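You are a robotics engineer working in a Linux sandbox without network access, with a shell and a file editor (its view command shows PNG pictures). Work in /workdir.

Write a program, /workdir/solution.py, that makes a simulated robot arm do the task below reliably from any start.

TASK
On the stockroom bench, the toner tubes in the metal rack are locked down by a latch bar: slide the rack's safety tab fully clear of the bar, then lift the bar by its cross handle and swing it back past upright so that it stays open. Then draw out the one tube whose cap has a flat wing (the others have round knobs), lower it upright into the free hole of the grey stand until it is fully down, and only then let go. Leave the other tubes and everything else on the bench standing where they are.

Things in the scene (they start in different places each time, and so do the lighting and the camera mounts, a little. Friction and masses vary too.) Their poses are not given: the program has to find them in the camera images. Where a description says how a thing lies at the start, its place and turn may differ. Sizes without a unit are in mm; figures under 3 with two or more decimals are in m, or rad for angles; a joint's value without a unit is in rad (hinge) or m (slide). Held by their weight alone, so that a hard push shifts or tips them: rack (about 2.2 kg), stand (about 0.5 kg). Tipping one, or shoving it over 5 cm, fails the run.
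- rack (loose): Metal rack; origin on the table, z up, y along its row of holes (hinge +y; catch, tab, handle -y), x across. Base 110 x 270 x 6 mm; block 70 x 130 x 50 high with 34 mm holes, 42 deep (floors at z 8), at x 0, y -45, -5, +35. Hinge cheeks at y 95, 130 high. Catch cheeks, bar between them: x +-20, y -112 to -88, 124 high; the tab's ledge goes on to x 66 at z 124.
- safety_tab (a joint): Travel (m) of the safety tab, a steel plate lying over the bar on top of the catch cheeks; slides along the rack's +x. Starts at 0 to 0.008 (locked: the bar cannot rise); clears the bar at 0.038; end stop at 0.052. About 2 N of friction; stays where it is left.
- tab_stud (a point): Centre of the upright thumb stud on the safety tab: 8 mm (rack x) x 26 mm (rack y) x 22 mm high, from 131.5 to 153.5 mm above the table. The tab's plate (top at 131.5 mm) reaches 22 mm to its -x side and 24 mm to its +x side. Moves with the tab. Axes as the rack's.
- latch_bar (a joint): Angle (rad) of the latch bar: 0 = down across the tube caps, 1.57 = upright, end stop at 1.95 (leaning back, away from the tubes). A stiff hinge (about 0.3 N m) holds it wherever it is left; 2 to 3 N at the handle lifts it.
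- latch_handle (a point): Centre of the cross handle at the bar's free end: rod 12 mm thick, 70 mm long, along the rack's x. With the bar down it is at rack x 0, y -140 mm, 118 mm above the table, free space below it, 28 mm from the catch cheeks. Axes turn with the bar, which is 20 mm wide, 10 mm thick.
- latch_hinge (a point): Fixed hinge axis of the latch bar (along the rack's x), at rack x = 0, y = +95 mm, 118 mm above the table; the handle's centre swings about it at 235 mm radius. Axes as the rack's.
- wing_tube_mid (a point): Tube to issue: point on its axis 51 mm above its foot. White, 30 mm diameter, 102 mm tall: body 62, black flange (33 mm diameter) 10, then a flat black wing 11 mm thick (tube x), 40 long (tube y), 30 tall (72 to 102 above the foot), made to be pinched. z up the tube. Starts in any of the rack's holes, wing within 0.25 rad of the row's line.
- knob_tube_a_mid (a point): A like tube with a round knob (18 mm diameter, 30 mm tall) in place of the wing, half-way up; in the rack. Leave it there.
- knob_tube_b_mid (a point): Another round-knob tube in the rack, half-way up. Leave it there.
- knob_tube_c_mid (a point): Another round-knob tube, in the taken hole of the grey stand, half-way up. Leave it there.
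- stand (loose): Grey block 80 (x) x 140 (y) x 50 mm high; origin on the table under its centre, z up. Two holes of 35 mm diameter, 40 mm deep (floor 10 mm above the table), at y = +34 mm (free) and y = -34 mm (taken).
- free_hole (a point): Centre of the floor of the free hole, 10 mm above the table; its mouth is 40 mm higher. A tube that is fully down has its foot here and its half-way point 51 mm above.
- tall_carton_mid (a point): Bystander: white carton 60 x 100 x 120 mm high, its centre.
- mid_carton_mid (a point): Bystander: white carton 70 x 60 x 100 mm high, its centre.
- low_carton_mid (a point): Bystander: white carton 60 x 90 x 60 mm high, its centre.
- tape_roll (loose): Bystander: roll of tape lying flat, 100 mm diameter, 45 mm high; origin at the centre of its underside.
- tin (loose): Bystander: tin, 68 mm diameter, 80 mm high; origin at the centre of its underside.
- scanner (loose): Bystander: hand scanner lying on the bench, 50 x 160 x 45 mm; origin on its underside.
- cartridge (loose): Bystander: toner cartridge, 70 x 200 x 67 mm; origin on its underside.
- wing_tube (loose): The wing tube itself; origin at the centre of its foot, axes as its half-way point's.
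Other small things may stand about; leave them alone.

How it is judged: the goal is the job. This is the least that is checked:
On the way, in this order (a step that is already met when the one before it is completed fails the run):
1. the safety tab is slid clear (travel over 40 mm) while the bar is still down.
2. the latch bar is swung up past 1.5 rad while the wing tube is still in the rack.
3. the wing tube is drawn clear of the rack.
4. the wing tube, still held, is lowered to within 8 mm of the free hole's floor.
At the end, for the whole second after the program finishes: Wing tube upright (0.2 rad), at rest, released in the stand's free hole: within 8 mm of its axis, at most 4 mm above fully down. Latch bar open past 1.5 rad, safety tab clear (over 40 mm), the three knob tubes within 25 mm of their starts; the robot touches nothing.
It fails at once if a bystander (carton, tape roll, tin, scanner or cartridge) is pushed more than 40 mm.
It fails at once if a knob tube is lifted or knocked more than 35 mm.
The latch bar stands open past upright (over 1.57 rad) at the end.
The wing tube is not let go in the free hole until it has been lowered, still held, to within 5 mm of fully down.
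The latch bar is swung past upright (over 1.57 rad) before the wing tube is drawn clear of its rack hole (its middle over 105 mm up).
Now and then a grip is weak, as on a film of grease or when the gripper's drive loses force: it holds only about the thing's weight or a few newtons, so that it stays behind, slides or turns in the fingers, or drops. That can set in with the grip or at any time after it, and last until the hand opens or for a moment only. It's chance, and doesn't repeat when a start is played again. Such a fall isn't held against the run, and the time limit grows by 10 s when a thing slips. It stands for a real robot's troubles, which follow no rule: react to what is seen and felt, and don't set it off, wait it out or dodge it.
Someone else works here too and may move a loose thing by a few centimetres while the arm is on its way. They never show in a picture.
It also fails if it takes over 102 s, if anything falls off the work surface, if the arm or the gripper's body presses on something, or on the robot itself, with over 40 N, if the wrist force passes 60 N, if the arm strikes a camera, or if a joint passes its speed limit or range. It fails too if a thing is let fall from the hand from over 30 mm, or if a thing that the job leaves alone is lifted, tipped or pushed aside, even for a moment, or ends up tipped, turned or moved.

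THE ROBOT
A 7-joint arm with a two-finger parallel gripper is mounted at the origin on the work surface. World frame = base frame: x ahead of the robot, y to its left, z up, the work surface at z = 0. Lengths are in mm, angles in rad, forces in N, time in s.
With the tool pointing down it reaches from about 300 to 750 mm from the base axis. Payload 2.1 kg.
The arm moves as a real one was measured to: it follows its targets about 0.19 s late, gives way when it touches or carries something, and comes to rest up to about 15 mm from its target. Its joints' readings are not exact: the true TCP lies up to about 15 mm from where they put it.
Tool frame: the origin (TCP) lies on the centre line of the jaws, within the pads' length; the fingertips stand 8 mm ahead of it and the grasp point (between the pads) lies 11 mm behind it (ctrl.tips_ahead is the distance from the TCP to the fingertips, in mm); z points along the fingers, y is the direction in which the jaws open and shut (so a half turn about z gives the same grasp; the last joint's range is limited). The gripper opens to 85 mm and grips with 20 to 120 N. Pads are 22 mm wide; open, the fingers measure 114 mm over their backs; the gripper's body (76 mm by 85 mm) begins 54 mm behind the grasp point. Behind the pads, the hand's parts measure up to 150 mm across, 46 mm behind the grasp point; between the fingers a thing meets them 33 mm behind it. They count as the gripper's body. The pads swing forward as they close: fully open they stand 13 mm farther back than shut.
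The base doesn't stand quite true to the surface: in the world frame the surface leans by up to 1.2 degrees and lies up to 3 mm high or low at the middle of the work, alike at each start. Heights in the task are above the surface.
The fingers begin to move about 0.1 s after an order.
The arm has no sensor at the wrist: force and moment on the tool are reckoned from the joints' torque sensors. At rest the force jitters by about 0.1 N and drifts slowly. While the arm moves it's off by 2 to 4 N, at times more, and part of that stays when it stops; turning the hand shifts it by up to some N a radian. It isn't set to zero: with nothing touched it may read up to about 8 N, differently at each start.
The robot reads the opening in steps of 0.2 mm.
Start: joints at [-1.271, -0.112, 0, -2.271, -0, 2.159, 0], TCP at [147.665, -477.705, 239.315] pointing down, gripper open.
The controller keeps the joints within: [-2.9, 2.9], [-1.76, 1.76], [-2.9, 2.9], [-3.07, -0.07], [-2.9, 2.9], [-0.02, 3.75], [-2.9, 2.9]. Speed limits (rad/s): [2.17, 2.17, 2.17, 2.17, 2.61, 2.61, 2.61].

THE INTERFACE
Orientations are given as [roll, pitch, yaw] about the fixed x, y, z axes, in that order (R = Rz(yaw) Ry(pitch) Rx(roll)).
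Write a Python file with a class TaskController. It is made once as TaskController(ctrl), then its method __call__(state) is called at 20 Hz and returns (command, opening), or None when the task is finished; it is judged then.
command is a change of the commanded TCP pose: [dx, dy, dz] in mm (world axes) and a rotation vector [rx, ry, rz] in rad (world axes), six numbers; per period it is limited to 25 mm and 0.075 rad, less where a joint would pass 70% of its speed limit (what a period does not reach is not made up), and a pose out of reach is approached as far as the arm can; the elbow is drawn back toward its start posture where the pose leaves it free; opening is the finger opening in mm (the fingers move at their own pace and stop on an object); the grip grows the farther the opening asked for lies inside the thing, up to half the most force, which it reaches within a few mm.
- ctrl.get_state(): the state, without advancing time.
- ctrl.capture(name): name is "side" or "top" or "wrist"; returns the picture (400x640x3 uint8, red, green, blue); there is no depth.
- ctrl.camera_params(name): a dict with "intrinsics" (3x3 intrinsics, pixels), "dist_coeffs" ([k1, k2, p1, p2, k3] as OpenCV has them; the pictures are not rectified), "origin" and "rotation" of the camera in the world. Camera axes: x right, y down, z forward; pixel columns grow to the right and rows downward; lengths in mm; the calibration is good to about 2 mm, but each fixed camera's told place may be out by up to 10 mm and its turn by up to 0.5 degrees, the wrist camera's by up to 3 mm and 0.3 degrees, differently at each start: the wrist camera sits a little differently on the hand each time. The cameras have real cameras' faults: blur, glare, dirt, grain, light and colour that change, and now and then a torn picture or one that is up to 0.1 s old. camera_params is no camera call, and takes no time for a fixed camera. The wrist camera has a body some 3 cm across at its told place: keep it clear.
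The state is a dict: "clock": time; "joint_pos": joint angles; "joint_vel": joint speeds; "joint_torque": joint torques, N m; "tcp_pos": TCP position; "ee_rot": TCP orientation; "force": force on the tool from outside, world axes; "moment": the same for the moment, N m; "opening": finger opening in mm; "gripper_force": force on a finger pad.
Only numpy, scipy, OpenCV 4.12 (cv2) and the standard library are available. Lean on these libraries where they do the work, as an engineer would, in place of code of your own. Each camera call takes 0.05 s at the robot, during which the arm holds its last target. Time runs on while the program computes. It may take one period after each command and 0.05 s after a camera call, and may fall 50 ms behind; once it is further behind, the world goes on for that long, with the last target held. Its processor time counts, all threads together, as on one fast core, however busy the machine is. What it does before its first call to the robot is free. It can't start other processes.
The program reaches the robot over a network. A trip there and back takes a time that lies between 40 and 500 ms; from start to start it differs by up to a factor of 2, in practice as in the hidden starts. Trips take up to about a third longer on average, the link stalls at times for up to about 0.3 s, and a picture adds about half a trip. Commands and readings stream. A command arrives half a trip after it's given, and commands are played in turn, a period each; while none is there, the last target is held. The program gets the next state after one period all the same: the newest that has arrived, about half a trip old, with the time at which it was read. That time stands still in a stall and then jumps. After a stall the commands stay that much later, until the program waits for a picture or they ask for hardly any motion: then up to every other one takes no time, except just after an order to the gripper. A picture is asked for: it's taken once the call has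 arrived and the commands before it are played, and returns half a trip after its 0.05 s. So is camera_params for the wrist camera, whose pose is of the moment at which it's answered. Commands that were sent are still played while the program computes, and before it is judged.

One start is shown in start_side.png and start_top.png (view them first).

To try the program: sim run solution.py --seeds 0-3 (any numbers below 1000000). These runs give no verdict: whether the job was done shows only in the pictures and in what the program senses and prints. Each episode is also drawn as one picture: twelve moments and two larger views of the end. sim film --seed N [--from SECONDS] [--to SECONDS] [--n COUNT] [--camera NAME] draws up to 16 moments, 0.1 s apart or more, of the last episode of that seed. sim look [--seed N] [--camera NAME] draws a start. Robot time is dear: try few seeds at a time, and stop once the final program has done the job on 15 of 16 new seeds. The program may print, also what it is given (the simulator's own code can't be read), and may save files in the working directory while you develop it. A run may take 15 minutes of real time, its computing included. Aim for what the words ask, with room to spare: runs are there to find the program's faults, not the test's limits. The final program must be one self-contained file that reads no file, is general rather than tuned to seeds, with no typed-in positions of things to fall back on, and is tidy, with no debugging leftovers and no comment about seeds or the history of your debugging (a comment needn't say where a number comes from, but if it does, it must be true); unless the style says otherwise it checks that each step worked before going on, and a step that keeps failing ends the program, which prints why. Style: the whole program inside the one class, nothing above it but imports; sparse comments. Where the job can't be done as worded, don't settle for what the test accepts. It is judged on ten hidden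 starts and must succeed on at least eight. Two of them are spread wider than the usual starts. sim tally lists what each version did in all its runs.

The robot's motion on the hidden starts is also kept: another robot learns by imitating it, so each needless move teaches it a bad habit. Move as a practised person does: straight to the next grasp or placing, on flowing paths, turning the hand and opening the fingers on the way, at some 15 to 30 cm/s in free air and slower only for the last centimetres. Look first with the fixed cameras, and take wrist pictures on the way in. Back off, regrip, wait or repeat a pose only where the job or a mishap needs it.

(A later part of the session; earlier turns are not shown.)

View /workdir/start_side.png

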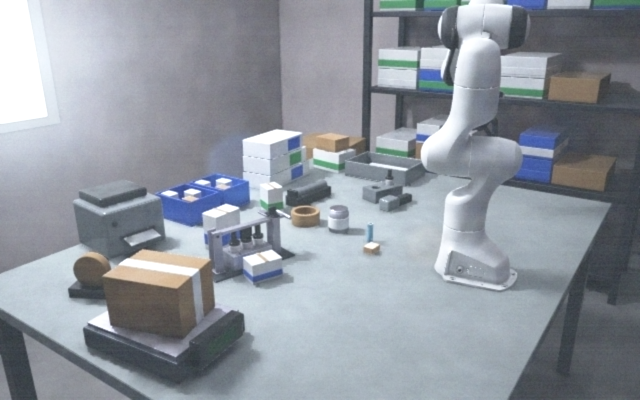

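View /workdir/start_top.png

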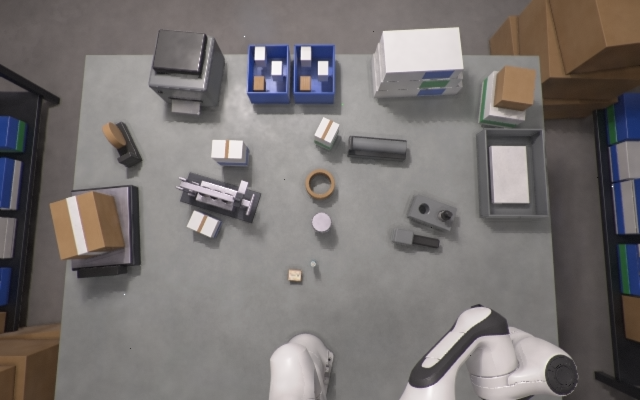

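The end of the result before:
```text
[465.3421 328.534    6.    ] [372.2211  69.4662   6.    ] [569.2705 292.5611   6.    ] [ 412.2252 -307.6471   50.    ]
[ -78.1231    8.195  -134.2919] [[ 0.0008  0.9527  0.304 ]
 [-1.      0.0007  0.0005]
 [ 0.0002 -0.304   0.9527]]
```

```bash
cd /workdir; cat > p1.py <<'E'
import numpy as np, cv2, pickle, time, os
from scipy.spatial.transform import Rotation as Ro
class TaskController:
    def __init__(s, ctrl):
        s.c=ctrl; st=ctrl.get_state(); s.p=st['tcp_pos'].copy(); s.yaw=st['ee_rot'][2]; s.o=85; s.log=[]; s.pics=[]; s.g=s.run()
    def __call__(s,st):
        s.st=st; s.log.append((st,s.p.copy(),s.yaw,s.o)); return next(s.g,None)
    def go(s,p,yaw,T,w=1.0):
        p0,y0=s.p.copy(),s.yaw;n=int(T*20)
        for i in range(1,n+int(w*20)+1):
            u=min(1,i/n);u=u*u*(3-2*u);q=p0+(p-p0)*u;y=y0+(yaw-y0)*u
            c=np.r_[q-s.p,0,0,y-s.yaw];s.p,s.yaw=q,y
            yield c,s.o
    def pic(s):
        a=s.st['clock'];im=s.c.capture('wrist');st=s.c.get_state();p=s.c.camera_params('wrist');s.pics.append((im,p,st));print(a,st['clock'],st['tcp_pos']-s.p,st['ee_rot'],s.yaw,st['force'],st['opening'],st['joint_pos'])
    def run(s):
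        np.set_printoptions(precision=3,suppress=True,linewidth=200)
        a=-0.345;R=Ro.from_euler('z',a).as_matrix();W=lambda *v:R@np.array(v,float)+[470.7,181,0];y=a+np.pi/2
        s.pic()
        yield from s.go(W(0,-140,270),y,3);s.pic()
        s.o=40
        yield from s.go(W(0,-100,200),y,1);s.pic()
        s.o=70
        yield from s.go(W(0,-140,175),y,1);s.pic()
        s.o=11
        yield from s.go(W(45,-100,185),y,1);s.pic()
        s.o=30
        yield from s.go(W(0,-5,220),y,1);s.pic()
        s.o=0
        yield from s.go(np.array([412,-308,220.]),y-.5,2.5);s.pic()
        s.o=11
        yield from s.go(np.array([412,-308,160.]),y-.5,1);s.pic()
        for d in ([2,0,0],[2,0,0],[-2,0,0],[0,2,0],[0,-2,0]):
            yield from s.go(s.p+d,s.yaw,.2,.6)
        yield from s.go(np.array([412,-308,160.]),0.,1);s.pic()
        pickle.dump((s.log,s.pics),open('d/p1.pkl','wb'))
E
sim run p1.py --seeds 0; python3 -c "
import pickle,cv2,numpy as np
l,p=pickle.load(open('d/p1.pkl','rb'))
I=[x[0][...,::-1] for x in p]
cv2.imwrite('m.png',np.vstack([np.hstack(I[i:i+3]) for i in (0,3,6)]))"
```

View /workdir/m.png

```text
seed 0: ran (27.95 s)
  peaks (forces smoothed over 0.04 s; joint_speed as a share of its limit): {'wrist_N': 0.83, 'joint_speed': 0.39}
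  printed:
    0.0 0.1583 [-0.029 -0.039  0.007] [ 3.142 -0.002 -1.271] -1.2706717184635385 [ 1.424  1.213 -2.238] 85.34499999999998 [-1.271 -0.113  0.    -2.27  -0.     2.159 -0.   ]
    4.2583 4.475 [-2.338  1.352 -0.054] [-3.139 -0.01   1.222] 1.2257963267948968 [ -7.08  -12.474  -3.761] 85.007 [-0.076 -0.384  0.178 -2.457  0.088  2.078 -1.176]
    6.5833 6.8 [-0.355  1.176  1.828] [-3.127 -0.007  1.233] 1.2257963267948966 [ -6.812 -12.318  -3.229] 40.053 [ 0.065 -0.217  0.126 -2.486  0.053  2.261 -1.079]
    8.9083 9.1167 [2.263 2.287 0.818] [-3.126 -0.001  1.209] 1.2257963267948966 [ -7.853 -12.836  -2.257] 69.966 [ 0.076 -0.217  0.041 -2.564  0.024  2.333 -1.11 ]
    11.2167 11.475 [ 1.449  1.79  -0.715] [ 3.13  -0.021  1.234] 1.2257963267948966 [ -7.93  -13.153  -3.51 ] 10.985 [ 0.108 -0.087  0.038 -2.403  0.024  2.337 -1.104]
    13.575 13.7917 [ 3.503  1.791 -1.635] [ 3.131 -0.022  1.235] 1.2257963267948966 [ -7.424 -13.884  -3.108] 30.081999999999997 [ 0.262 -0.087  0.093 -2.306  0.024  2.242 -0.895]
    17.3917 17.6417 [ 1.279 -0.787 -0.313] [3.115 0.009 0.721] 0.7257963267948966 [ -9.48  -10.691  -3.943] 0.0 [-0.391 -0.059 -0.243 -2.269 -0.037  2.235 -1.332]
    19.75 19.9583 [-0.121  0.057  1.962] [-3.135  0.017  0.722] 0.7257963267948966 [-8.468 -8.222 -2.016] 10.985 [-0.513  0.046 -0.124 -2.299 -0.014  2.335 -1.349]
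    26.0667 26.5 [-0.325 -0.9    1.912] [3.138 0.014 0.02 ] 0.0 [-8.95  -3.632 -1.818] 10.985 [-0.603  0.047 -0.037 -2.299 -0.014  2.337 -0.65 ]
seed 0 drawn, picture: /workdir/pics/film_3_0.png
1 run
```

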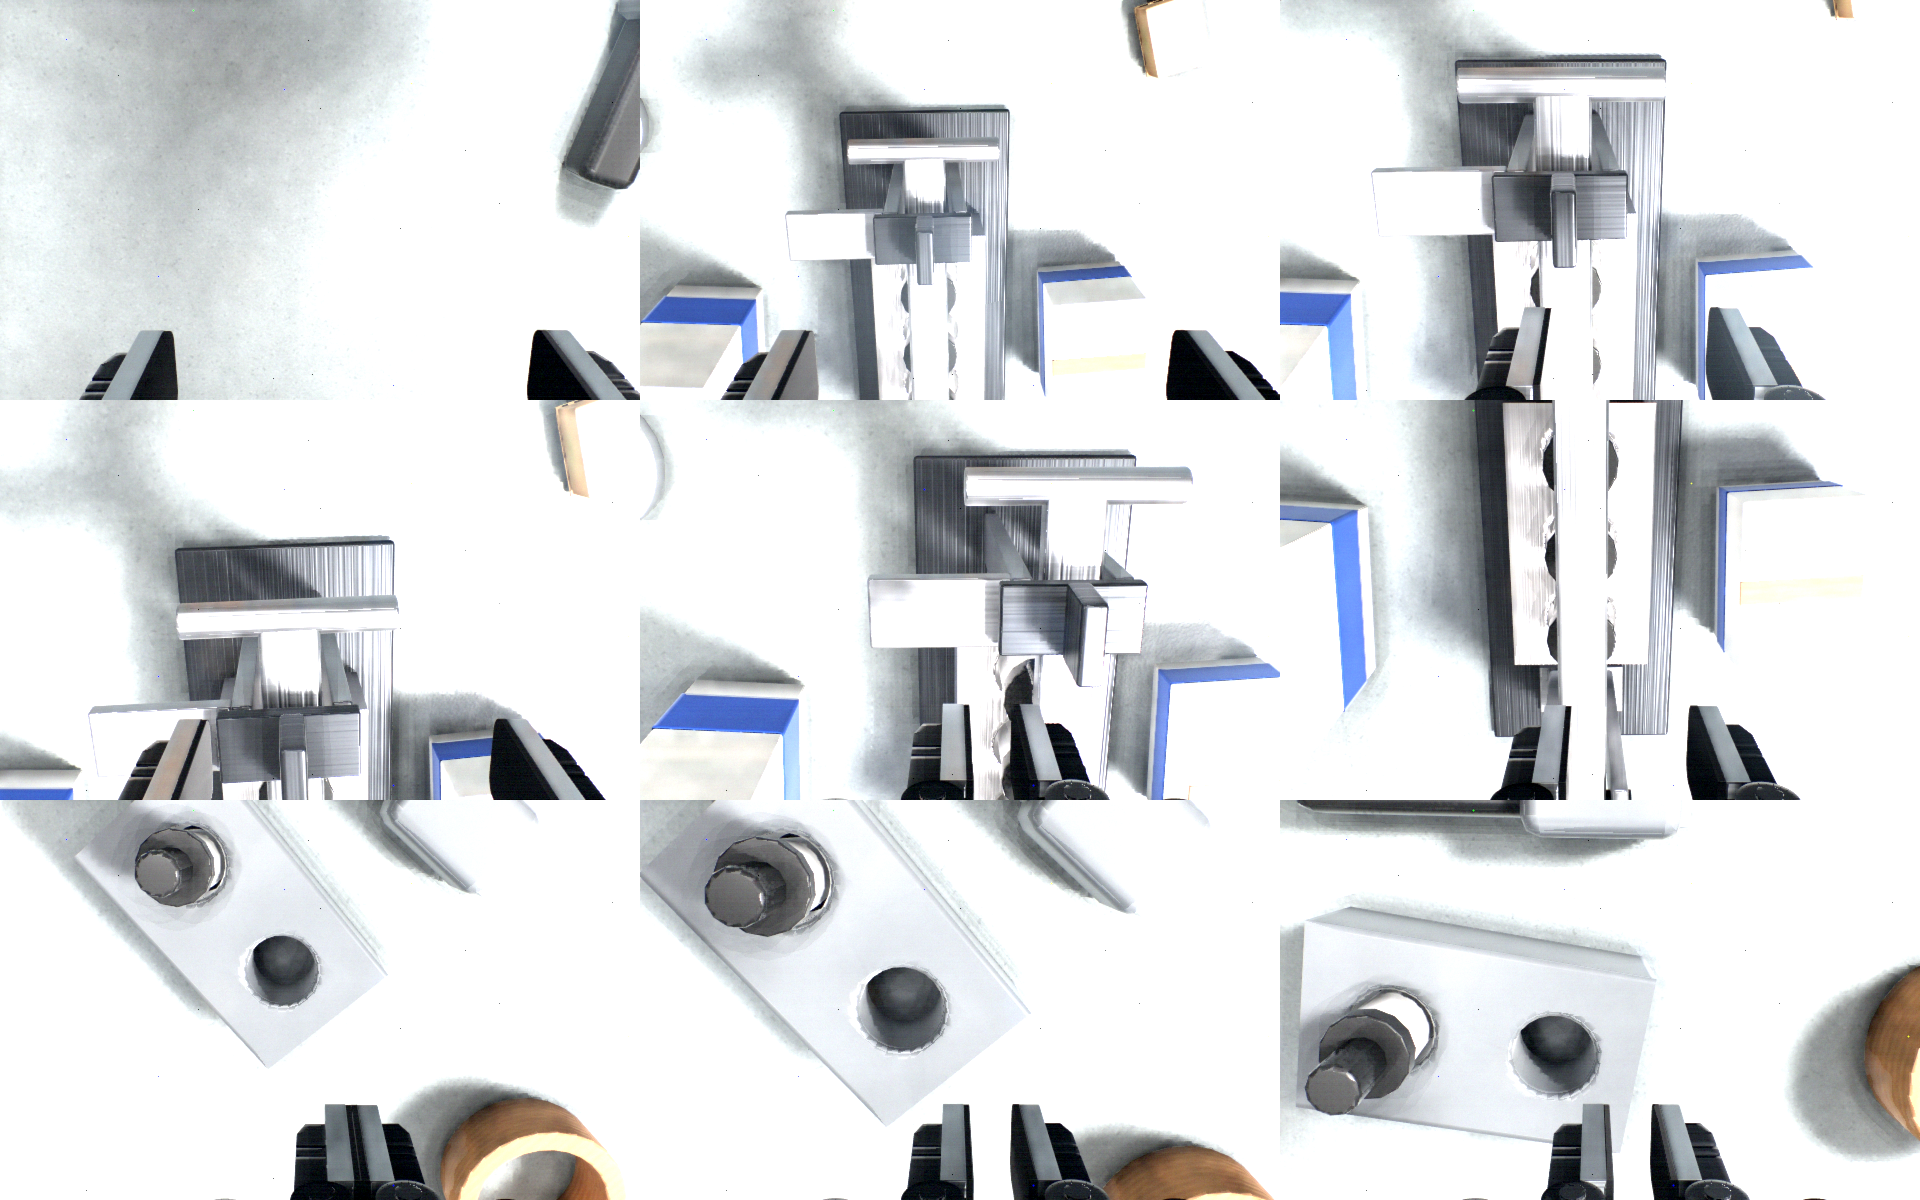

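```bash
cd /workdir; cat > plot.py <<'E'
import cv2,numpy as np
def plot(t,panels,fn='m2.png',W=1700,H=210):
    out=[]
    for name,Y in panels:
        Y=np.array(Y,float).reshape(len(t),-1);im=np.full((H,W,3),255,np.uint8);lo,hi=Y.min(),Y.max()+1e-6
        X=lambda x:(60+(x-t[0])/(t[-1]-t[0])*(W-70));V=lambda y:H-10-(y-lo)/(hi-lo)*(H-20)
        for s in range(int(t[0])+1,int(t[-1])+1):
            cv2.line(im,(int(X(s)),0),(int(X(s)),H),(225,)*3);cv2.putText(im,str(s),(int(X(s)),H-2),0,.35,(0,0,0))
        for y in np.linspace(lo,hi,5):
            cv2.line(im,(60,int(V(y))),(W,int(V(y))),(225,)*3);cv2.putText(im,'%.3g'%y,(2,int(V(y))+4),0,.4,(0,0,0))
        for k in range(Y.shape[1]):cv2.polylines(im,[np.c_[X(t),V(Y[:,k])].astype(np.int32)],False,[(0,0,255),(0,160,0),(255,0,0),(0,0,0)][k%4],1,cv2.LINE_AA)
        cv2.putText(im,name,(70,15),0,.5,(0,0,0));out.append(im)
    cv2.imwrite(fn,np.vstack(out))
E
cat > t1.py <<'E'
import pickle,numpy as np
from plot import plot
from scipy.spatial.transform import Rotation as Ro
np.set_printoptions(precision=4,suppress=True)
l,p=pickle.load(open('d/p1.pkl','rb'))
t=np.array([x[0]['clock'] for x in l]);P=np.array([x[0]['tcp_pos'] for x in l]);C=np.array([x[1] for x in l])
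E=[(Ro.from_euler('xyz',x[0]['ee_rot'])*Ro.from_euler('xyz',[np.pi,0,x[2]]).inv()).as_rotvec() for x in l]
plot(t,[('err',np.clip(P-C,-8,8)),('rot',np.clip(E,-.04,.04)),('F',[x[0]['force'] for x in l]),('o',[(x[0]['opening'],x[3]) for x in l]),('p',np.clip(P-[412,-308,160],-5,5))])
for im,w,st in p:
    Rt=Ro.from_euler('xyz',st['ee_rot']);print(Rt.inv().apply(w['origin']-st['tcp_pos']),(Rt.inv()*Ro.from_euler('xyz',w['rotation'])).as_euler('xyz'))
E
python3 t1.py
```

View /workdir/m2.png

View /workdir/pics/film_3_0.png

```text
[ -78.1358    8.1646 -134.2665] [-0.3088 -0.0002 -1.57  ]
[ -78.1631    8.2947 -134.2028] [-0.3092  0.0002 -1.5712]
[ -78.0822    8.1567 -134.2957] [-0.3089 -0.0001 -1.57  ]
[ -78.1237    8.2082 -134.2766] [-0.3088 -0.0002 -1.5701]
[ -78.1413    8.1984 -134.2784] [-0.3089 -0.0002 -1.57  ]
[ -78.0991    8.1609 -134.2719] [-0.309  -0.0001 -1.57  ]
[ -78.2455    8.2142 -134.2883] [-0.3087 -0.0003 -1.5698]
[ -78.1709    8.1906 -134.2562] [-0.309  -0.0002 -1.5699]
[ -78.1102    8.1959 -134.2991] [-0.3089 -0.0002 -1.57  ]
```

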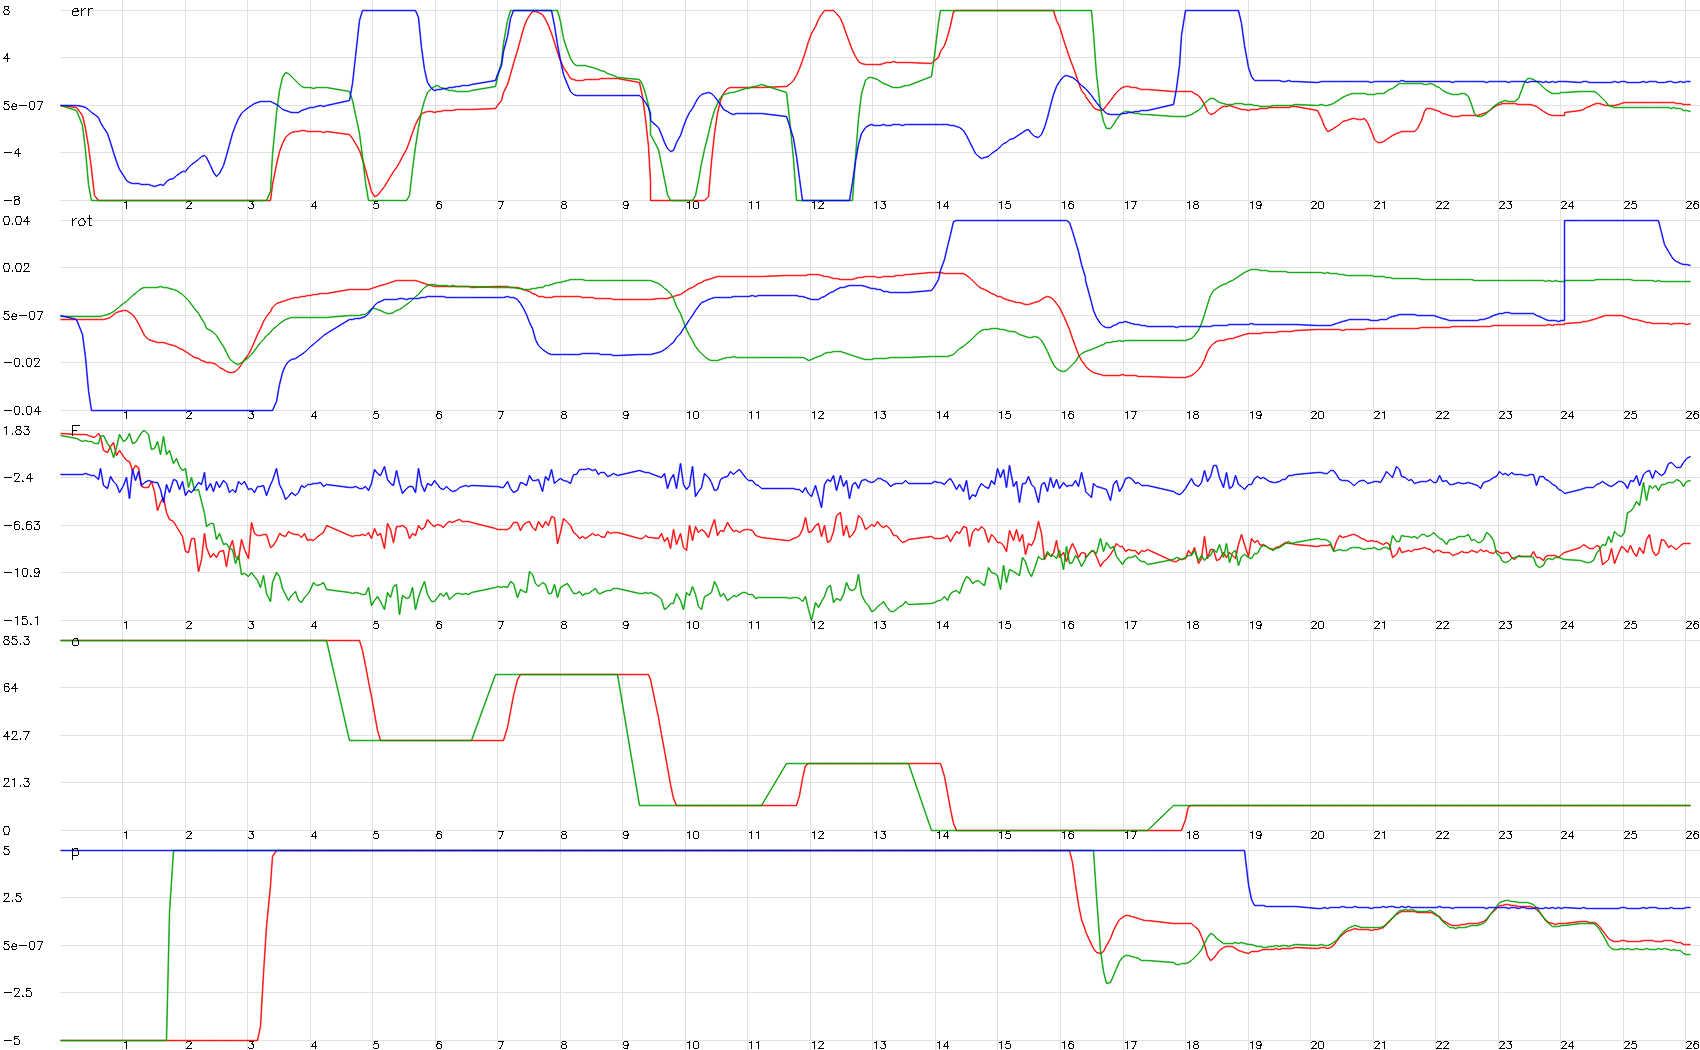

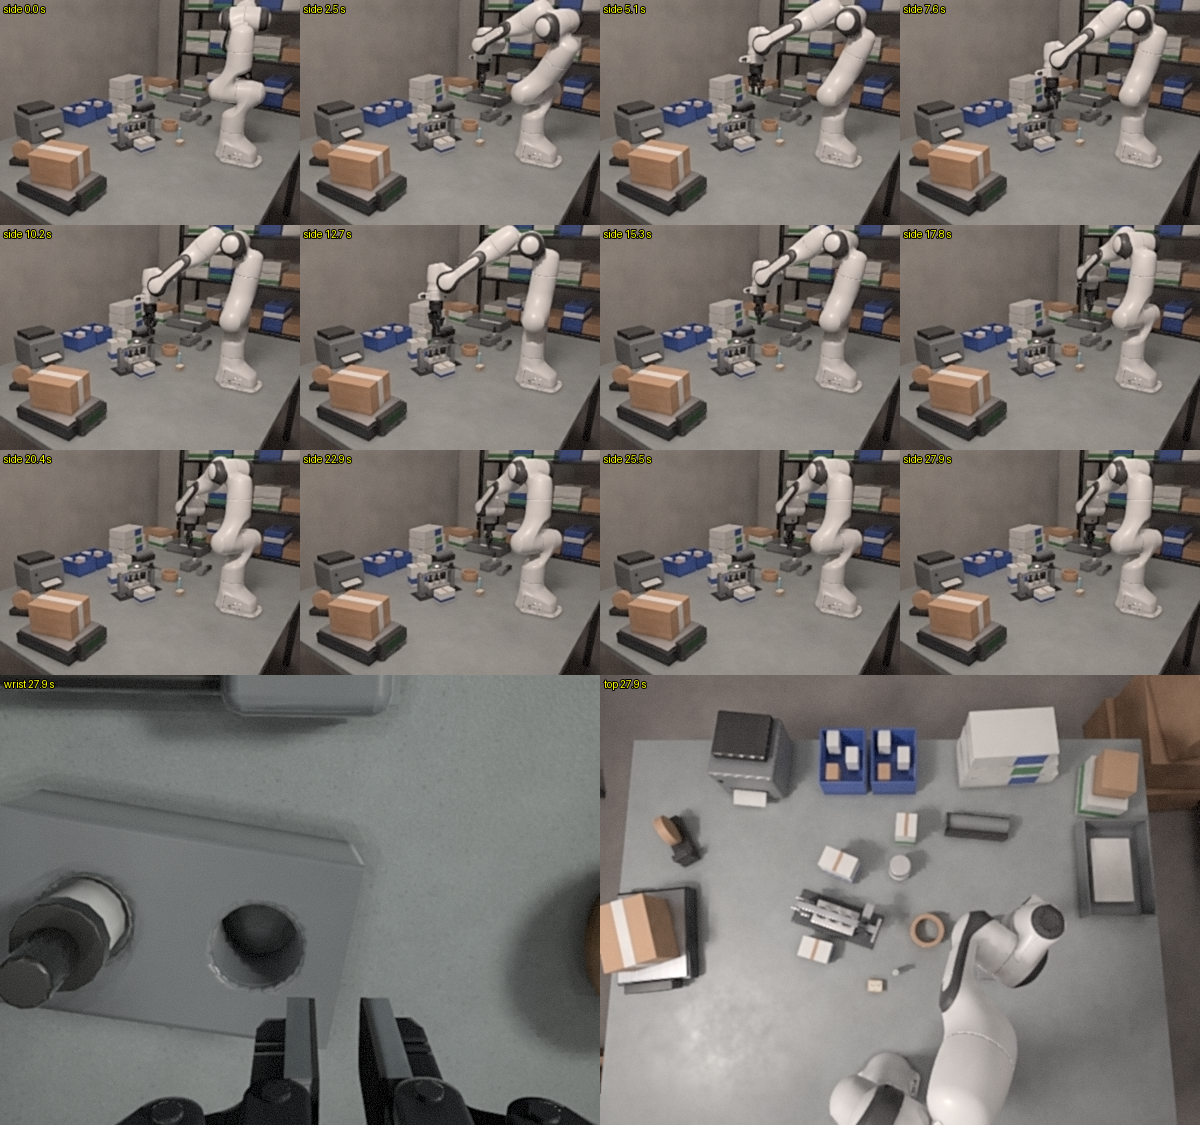

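```bash
cd /workdir; cat > vis.py <<'E'
from types import SimpleNamespace

import cv2
import numpy as np
from scipy.spatial.transform import Rotation


class TaskController:
    # ---------------------------------------------------------------- geometry

    @staticmethod
    def pose(xyz=(0, 0, 0), rpy=(0, 0, 0)):
        T = np.eye(4)
        T[:3, :3] = Rotation.from_euler("xyz", rpy).as_matrix()
        T[:3, 3] = xyz
        return T

    @staticmethod
    def at(T, points):
        return np.asarray(points, float) @ T[:3, :3].T + T[:3, 3]

    @staticmethod
    def yaw_of(T):
        return np.arctan2(T[1, 0], T[0, 0])

    @staticmethod
    def nudged(T, step):
        T = T.copy()
        T[:3, 3] += step[:3]
        T[:3, :3] = Rotation.from_rotvec(step[3:]).as_matrix() @ T[:3, :3]
        return T

    # A model is a list of solids: (is round, frame, half sizes, weight of its edges).
    def box(self, x, y, z, weight=1.0):
        span = np.array([x, y, z], float)
        return False, self.pose(span.mean(1)), np.ptp(span, axis=1) / 2, weight

    def rod(self, radius, z, weight=1.0):
        return True, self.pose((0, 0, np.mean(z))), np.array([radius, radius, np.ptp(z) / 2]), weight

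    @staticmethod
    def placed(T, model, weight=1.0):
        return [(is_round, T @ frame, half, w * weight) for is_round, frame, half, w in model]

    def frame_model(self):
        model = [self.box((-55, 55), (-150, 120), (0, 6)),
                 self.box((-35, 35), (-70, 60), (6, 50)),
                 self.box((12, 66), (-112, -88), (118, 124))]
        for x in ((-20, -12), (12, 20)):
            model += [self.box(x, (-112, -88), (6, 124 if x[0] < 0 else 118), 0.5), self.box(x, (83, 107), (6, 130), 0.5)]
        return model

    def tab_model(self, travel):
        return self.placed(self.pose((travel, -100, 0)), [self.box((-22, 24), (-12, 12), (125.5, 131.5)),
                                                          self.box((-4, 4), (-13, 13), (131.5, 153.5))])

    def bar_model(self, angle):
        handle = self.placed(self.pose((0, -235, 0), (0, np.pi / 2, 0)), [self.rod(6, (-35, 35))])
        return self.placed(self.pose((0, 95, 118), (-angle, 0, 0)), handle + [self.box((-10, 10), (-232, 0), (-5, 5))])

    def tube_model(self, cap=None):
        caps = {"wing": [self.box((-5.5, 5.5), (-20, 20), (72, 102))], "knob": [self.rod(9, (72, 102))], None: []}
        return [self.rod(15, (0, 62), 0.5), self.rod(16.5, (62, 72))] + caps[cap]

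    def stand_model(self):
        return ([self.box((-40, 40), (-70, 70), (0, 50))]
                + self.placed(self.pose((0, 34, 0)), [self.rod(17.5, (48, 50), 3.0)])
                + self.placed(self.pose((0, -34, 10)), self.tube_model("knob")))

    # ------------------------------------------------------------------ vision

    def make_view(self, image, params):
        grey = np.sqrt(image.astype(np.float32).mean(2) + 10)
        grey = cv2.GaussianBlur(grey, (0, 0), 0.9)
        slope = np.dstack([cv2.Sobel(grey, cv2.CV_32F, 1, 0), cv2.Sobel(grey, cv2.CV_32F, 0, 1)]) / 8
        noise = max(0.12, 3 * float(np.median(np.abs(slope[::4, ::4]))))
        return SimpleNamespace(image=image, slope=slope, noise=noise, K=params["intrinsics"], dist=params["dist_coeffs"],
                               T=self.pose(params["origin"], params["rotation"]), clear=np.ones(grey.shape, np.uint8))

    def project(self, view, points):
        p = (points - view.T[:3, 3]) @ view.T[:3, :3]
        xy = p[..., :2] / np.maximum(p[..., 2:], 1)
        r2 = np.minimum((xy ** 2).sum(-1, keepdims=True), 1.5)
        k1, k2, _, _, k3 = view.dist
        return xy * (1 + r2 * (k1 + r2 * (k2 + r2 * k3))) * np.diag(view.K)[:2] + view.K[:2, 2]

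    def edges(self, view, model, T, step):
        """Points, tangents and weights along the model's edges that the camera can see."""
        eye = self.at(np.linalg.inv(T), view.T[:3, 3])
        rows = []
        for is_round, frame, half, weight in model:
            if not weight:
                continue
            lines, parts = [], []
            e = (eye - frame[:3, 3]) @ frame[:3, :3]
            if is_round:
                a = np.linspace(0, 2 * np.pi, int(2 * np.pi * half[0] / step) + 4, endpoint=False)
                c, s, one = np.cos(a), np.sin(a), np.ones(len(a))
                for z in (-half[2], half[2]):
                    faces = (c * e[0] + s * e[1] > half[0]) * 1 + (e[2] / z > 1)
                    parts.append(np.stack([half[0] * c, half[0] * s, z * one, -s, c, 0 * one, faces], 1))
                side = np.arccos(half[0] / max(np.hypot(e[0], e[1]), half[0]))
                for b in np.arctan2(e[1], e[0]) + np.array([-side, side]):
                    lines.append((half * (np.cos(b), np.sin(b), 0), 2, int(side > 0)))
            else:
                for axis in range(3):
                    for signs in ((1, 1), (1, -1), (-1, 1), (-1, -1)):
                        corner = np.zeros(3)
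                        corner[[axis - 1, axis - 2]] = signs
                        lines.append((half * corner, axis, (e * corner > half).sum()))
            for centre, axis, faces in lines:
                if faces:
                    n = int(2 * half[axis] / step + 0.5)
                    part = np.zeros((n, 7))
                    part[:, :3], part[:, 3 + axis], part[:, 6] = centre, 1, faces
                    part[:, axis] = half[axis] * ((2 * np.arange(n) + 1) / max(n, 1) - 1)
                    parts.append(part)
            part = np.vstack(parts)
            part = part[part[:, 6] > 0]
            # An outline (one face in sight) shows better than a crease (two faces).
            rows.append(np.column_stack([self.at(frame, part[:, :3]), part[:, 3:6] @ frame[:3, :3].T, weight / part[:, 6] ** 1.5]))
        rows = np.vstack(rows)
        for is_round, frame, half, _ in model:
            p = (rows[:, :3] - frame[:3, 3]) @ frame[:3, :3]
            d = (eye - rows[:, :3]) @ frame[:3, :3] + 1e-9
            inner = half - 0.3
            t0, t1 = (-inner - p) / d, (inner - p) / d
            enter, leave = np.minimum(t0, t1), np.maximum(t0, t1)
            if is_round:
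                a, b = (d[:, :2] ** 2).sum(1), (p[:, :2] * d[:, :2]).sum(1)
                root = np.sqrt(np.maximum(b * b - a * ((p[:, :2] ** 2).sum(1) - inner[0] ** 2), 0))
                enter[:, :2], leave[:, :2] = ((-b - root) / a)[:, None], ((-b + root) / a)[:, None]
            rows = rows[np.maximum(enter.max(1), 0) >= leave.min(1)]
        return rows

    def outline(self, view, rows, T):
        """Pixels, unit normals and weights of edge points; hidden ones weigh nothing."""
        uv = self.project(view, self.at(T, rows[:, :3]))
        along = self.project(view, self.at(T, rows[:, :3] + rows[:, 3:6])) - uv
        length = np.linalg.norm(along, axis=1) + 1e-9
        weight = rows[:, 6] * np.minimum(length / np.median(length), 1)
        return uv, along[:, ::-1] * (1, -1) / length[:, None], weight

    @staticmethod
    def sample(image, uv, mode=cv2.INTER_LINEAR):
        return cv2.remap(image, uv.astype(np.float32), None, mode)

    def search(self, view, model, guess, reach, turns, shrink):
        """Slide the model over the bench around a guess; the best pose for each turn, best first."""
        gx, gy = view.slope[..., 0], view.slope[..., 1]
        norm = view.clear / (gx * gx + gy * gy + (2 * view.noise) ** 2)
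        field = np.dstack([(gx * gx - gy * gy) * norm, 2 * gx * gy * norm])
        field = cv2.GaussianBlur(cv2.resize(field, None, fx=1 / shrink, fy=1 / shrink, interpolation=cv2.INTER_AREA), (0, 0), 0.7)
        centre = self.at(guess, np.mean([frame[:3, 3] for _, frame, _, w in model if w], axis=0))
        cell = shrink * np.linalg.norm(centre - view.T[:3, 3]) / view.K[0, 0]
        rows = self.edges(view, model, guess, max(4, 2 * cell))
        offsets = [np.arange(-(r // cell), r // cell + 1) * cell for r in np.broadcast_to(reach, 2)]
        shifts = np.stack(np.meshgrid(*offsets), -1).reshape(-1, 2).astype(np.float32)
        found = []
        for turn in turns:
            T = self.nudged(guess, (0, 0, 0, 0, 0, turn))
            uv, n, w = self.outline(view, rows, T)
            p = self.at(T, rows[:, :3])
            flow = np.array([(self.project(view, p + d) - uv).ravel() for d in np.eye(3)[:2]], np.float32)
            pixels = (shifts @ flow + uv.ravel().astype(np.float32)).reshape(len(shifts), -1, 2)
            wanted = np.column_stack([n[:, 0] ** 2 - n[:, 1] ** 2, 2 * n[:, 0] * n[:, 1]]) * (w / w.sum())[:, None]
            score = self.sample(field, pixels, cv2.INTER_NEAREST).reshape(len(shifts), -1) @ wanted.ravel().astype(np.float32)
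            found.append((score.max(), self.nudged(T, (*shifts[score.argmax()], 0, 0, 0, 0))))
        return sorted(found, key=lambda f: -f[0])

    def fit(self, view, model, T, spread, bands=(8, 5, 3, 2, 1.5), step=2.5):
        """Pull the model onto the picture's edges; returns the pose and the share of edges found."""
        rows = self.edges(view, model, T, step)
        moved, stiffness = np.zeros(6), np.diag(1 / np.square(spread))
        for band in np.repeat(bands, 2):
            uv, n, w = self.outline(view, rows, T)
            w = w * self.sample(view.clear, uv[None], cv2.INTER_NEAREST)[0]
            offsets = np.arange(-int(2 * band) - 1, int(2 * band) + 2)
            slope = self.sample(view.slope, uv[:, None] + offsets[:, None] * n[:, None])
            across = np.abs(slope[..., 0] * n[:, :1] + slope[..., 1] * n[:, 1:])
            along = np.abs(slope[..., 0] * n[:, 1:] - slope[..., 1] * n[:, :1])[:, 1:-1]
            before, here, after = across[:, :-2], across[:, 1:-1], across[:, 2:]
            peak = (here >= before) & (here > after) & (here > 2 * along) & (here > 0.6 * view.noise)
            gap = offsets[1:-1] + peak * (after - before) / np.maximum(4 * here - 2 * before - 2 * after, 1e-6)
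            merit = peak * here / (here + 3 * view.noise) * np.exp(-0.5 * (gap / band) ** 2)
            best = np.arange(len(uv)), merit.argmax(1)
            gap, merit = gap[best], merit[best]
            p = self.at(T, rows[:, :3])
            J = np.column_stack([((self.project(view, p + d) - uv) * n).sum(1) for d in np.eye(3)])
            J = np.hstack([J, np.cross(p - T[:3, 3], J)])
            change = np.zeros(6)
            for _ in range(3):
                trust = w * merit / (1 + ((gap - J @ change) / (0.6 * band)) ** 2) / (2 * band ** 2)
                change = np.linalg.solve(J.T * trust @ J + stiffness, J.T @ (trust * gap) - stiffness @ moved)
            T, moved = self.nudged(T, change), moved + change
        return T, float(w @ ((merit > 0) & (np.abs(gap) < 1.5 * band)) / (w.sum() + 5))
E
cat > util.py <<'E'
import cv2,numpy as np
np.set_printoptions(precision=3,suppress=True,linewidth=200)
from scipy.spatial.transform import Rotation as Ro
def draw(c,v,items,k=2):
    im=cv2.resize(v.image[...,::-1],None,fx=k,fy=k,interpolation=cv2.INTER_CUBIC)
    for m,T in items:
        uv,n,w=c.outline(v,c.edges(v,m,T,2.5 if v.K[0,0]>560 else 7),T)
        for p in uv:
            if abs(p).max()<3000: cv2.circle(im,tuple(np.round(((p+.5)*k-.5)).astype(int).tolist()),1,(0,0,255),-1)
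    return im
def grid(I,n,fn='m.png'):
    I=list(I)+[np.zeros_like(I[0])]*(-len(I)%n);cv2.imwrite(fn,np.vstack([np.hstack(I[i:i+n]) for i in range(0,len(I),n)]))
def six(T): return np.r_[T[:3,3],Ro.from_matrix(T[:3,:3]).as_euler('xyz')]
E
cat > t2.py <<'E'
import pickle,time
from util import *
from vis import TaskController
c=TaskController()
l,p=pickle.load(open('d/p1.pkl','rb'));I=[]
m=c.frame_model()+c.placed(np.eye(4),c.tab_model(3),.01)+c.bar_model(0)
for y in(-45,-5,35):m+=c.placed(c.pose((0,y,8)),c.tube_model(),.3)
for i in range(1,9):
    v=c.make_view(*p[i][:2]);t=time.process_time()
    M,G=(m,c.pose((470,181,0),(0,0,-.345))) if i<6 else (c.stand_model(),c.pose((410,-340,0),(0,0,-.1)))
    f=c.search(v,M,G,40,np.arange(-3,4)*.04,6);t1=time.process_time()
    T,q=c.fit(v,M,f[0][1],(10,10,10,.015,.015,.1));print(six(f[0][1]),six(T),q,t1-t,time.process_time()-t1)
    I.append(draw(c,v,[(M,T)]))
grid([I[i][:,100:1100] for i in(0,1,3,4)],2);grid([I[6],I[7]],1,'m2.png')
E
OMP_NUM_THREADS=1 python3 t2.py
```

View /workdir/m.png

View /workdir/m2.png

```text
[432.462 143.462   0.      0.      0.     -0.465] [434.278 149.417  -8.367  -0.002  -0.003  -0.465] 0.26663342406548557 0.029182860000000033 0.039449299999999965
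[505.627 142.404   0.      0.      0.     -0.265] [503.599 145.054  -0.031   0.003   0.004  -0.22 ] 0.26168822785063367 0.05775888000000001 0.04430164000000003
[431.454 142.454   0.      0.      0.     -0.465] [430.031 142.542  -9.795   0.      0.008  -0.469] 0.14225268979929606 0.04249902999999999 0.03625027000000003
[432.833 143.833   0.      0.      0.     -0.465] [433.806 145.059   1.968   0.003  -0.006  -0.453] 0.27907895418885853 0.07002321 0.04365774
[503.468 192.156   0.      0.      0.     -0.265] [502.816 186.216  -0.457  -0.002   0.003  -0.222] 0.35052331306475687 0.06234191999999994 0.04082975
[ 442.839 -375.824    0.       0.       0.      -0.18 ] [ 442.756 -373.36     5.061    0.002   -0.      -0.223] 0.1754488527346869 0.013912989999999903 0.012870050000000077
[ 407.577 -373.924    0.       0.       0.      -0.22 ] [ 412.664 -377.792   -4.289   -0.001    0.002   -0.256] 0.1927508683923944 0.023306459999999918 0.012781860000000034
[ 372.428 -377.572    0.       0.       0.      -0.1  ] [ 371.786 -376.801    0.413   -0.002    0.002   -0.025] 0.25578241759421194 0.019526390000000005 0.012704970000000149
```

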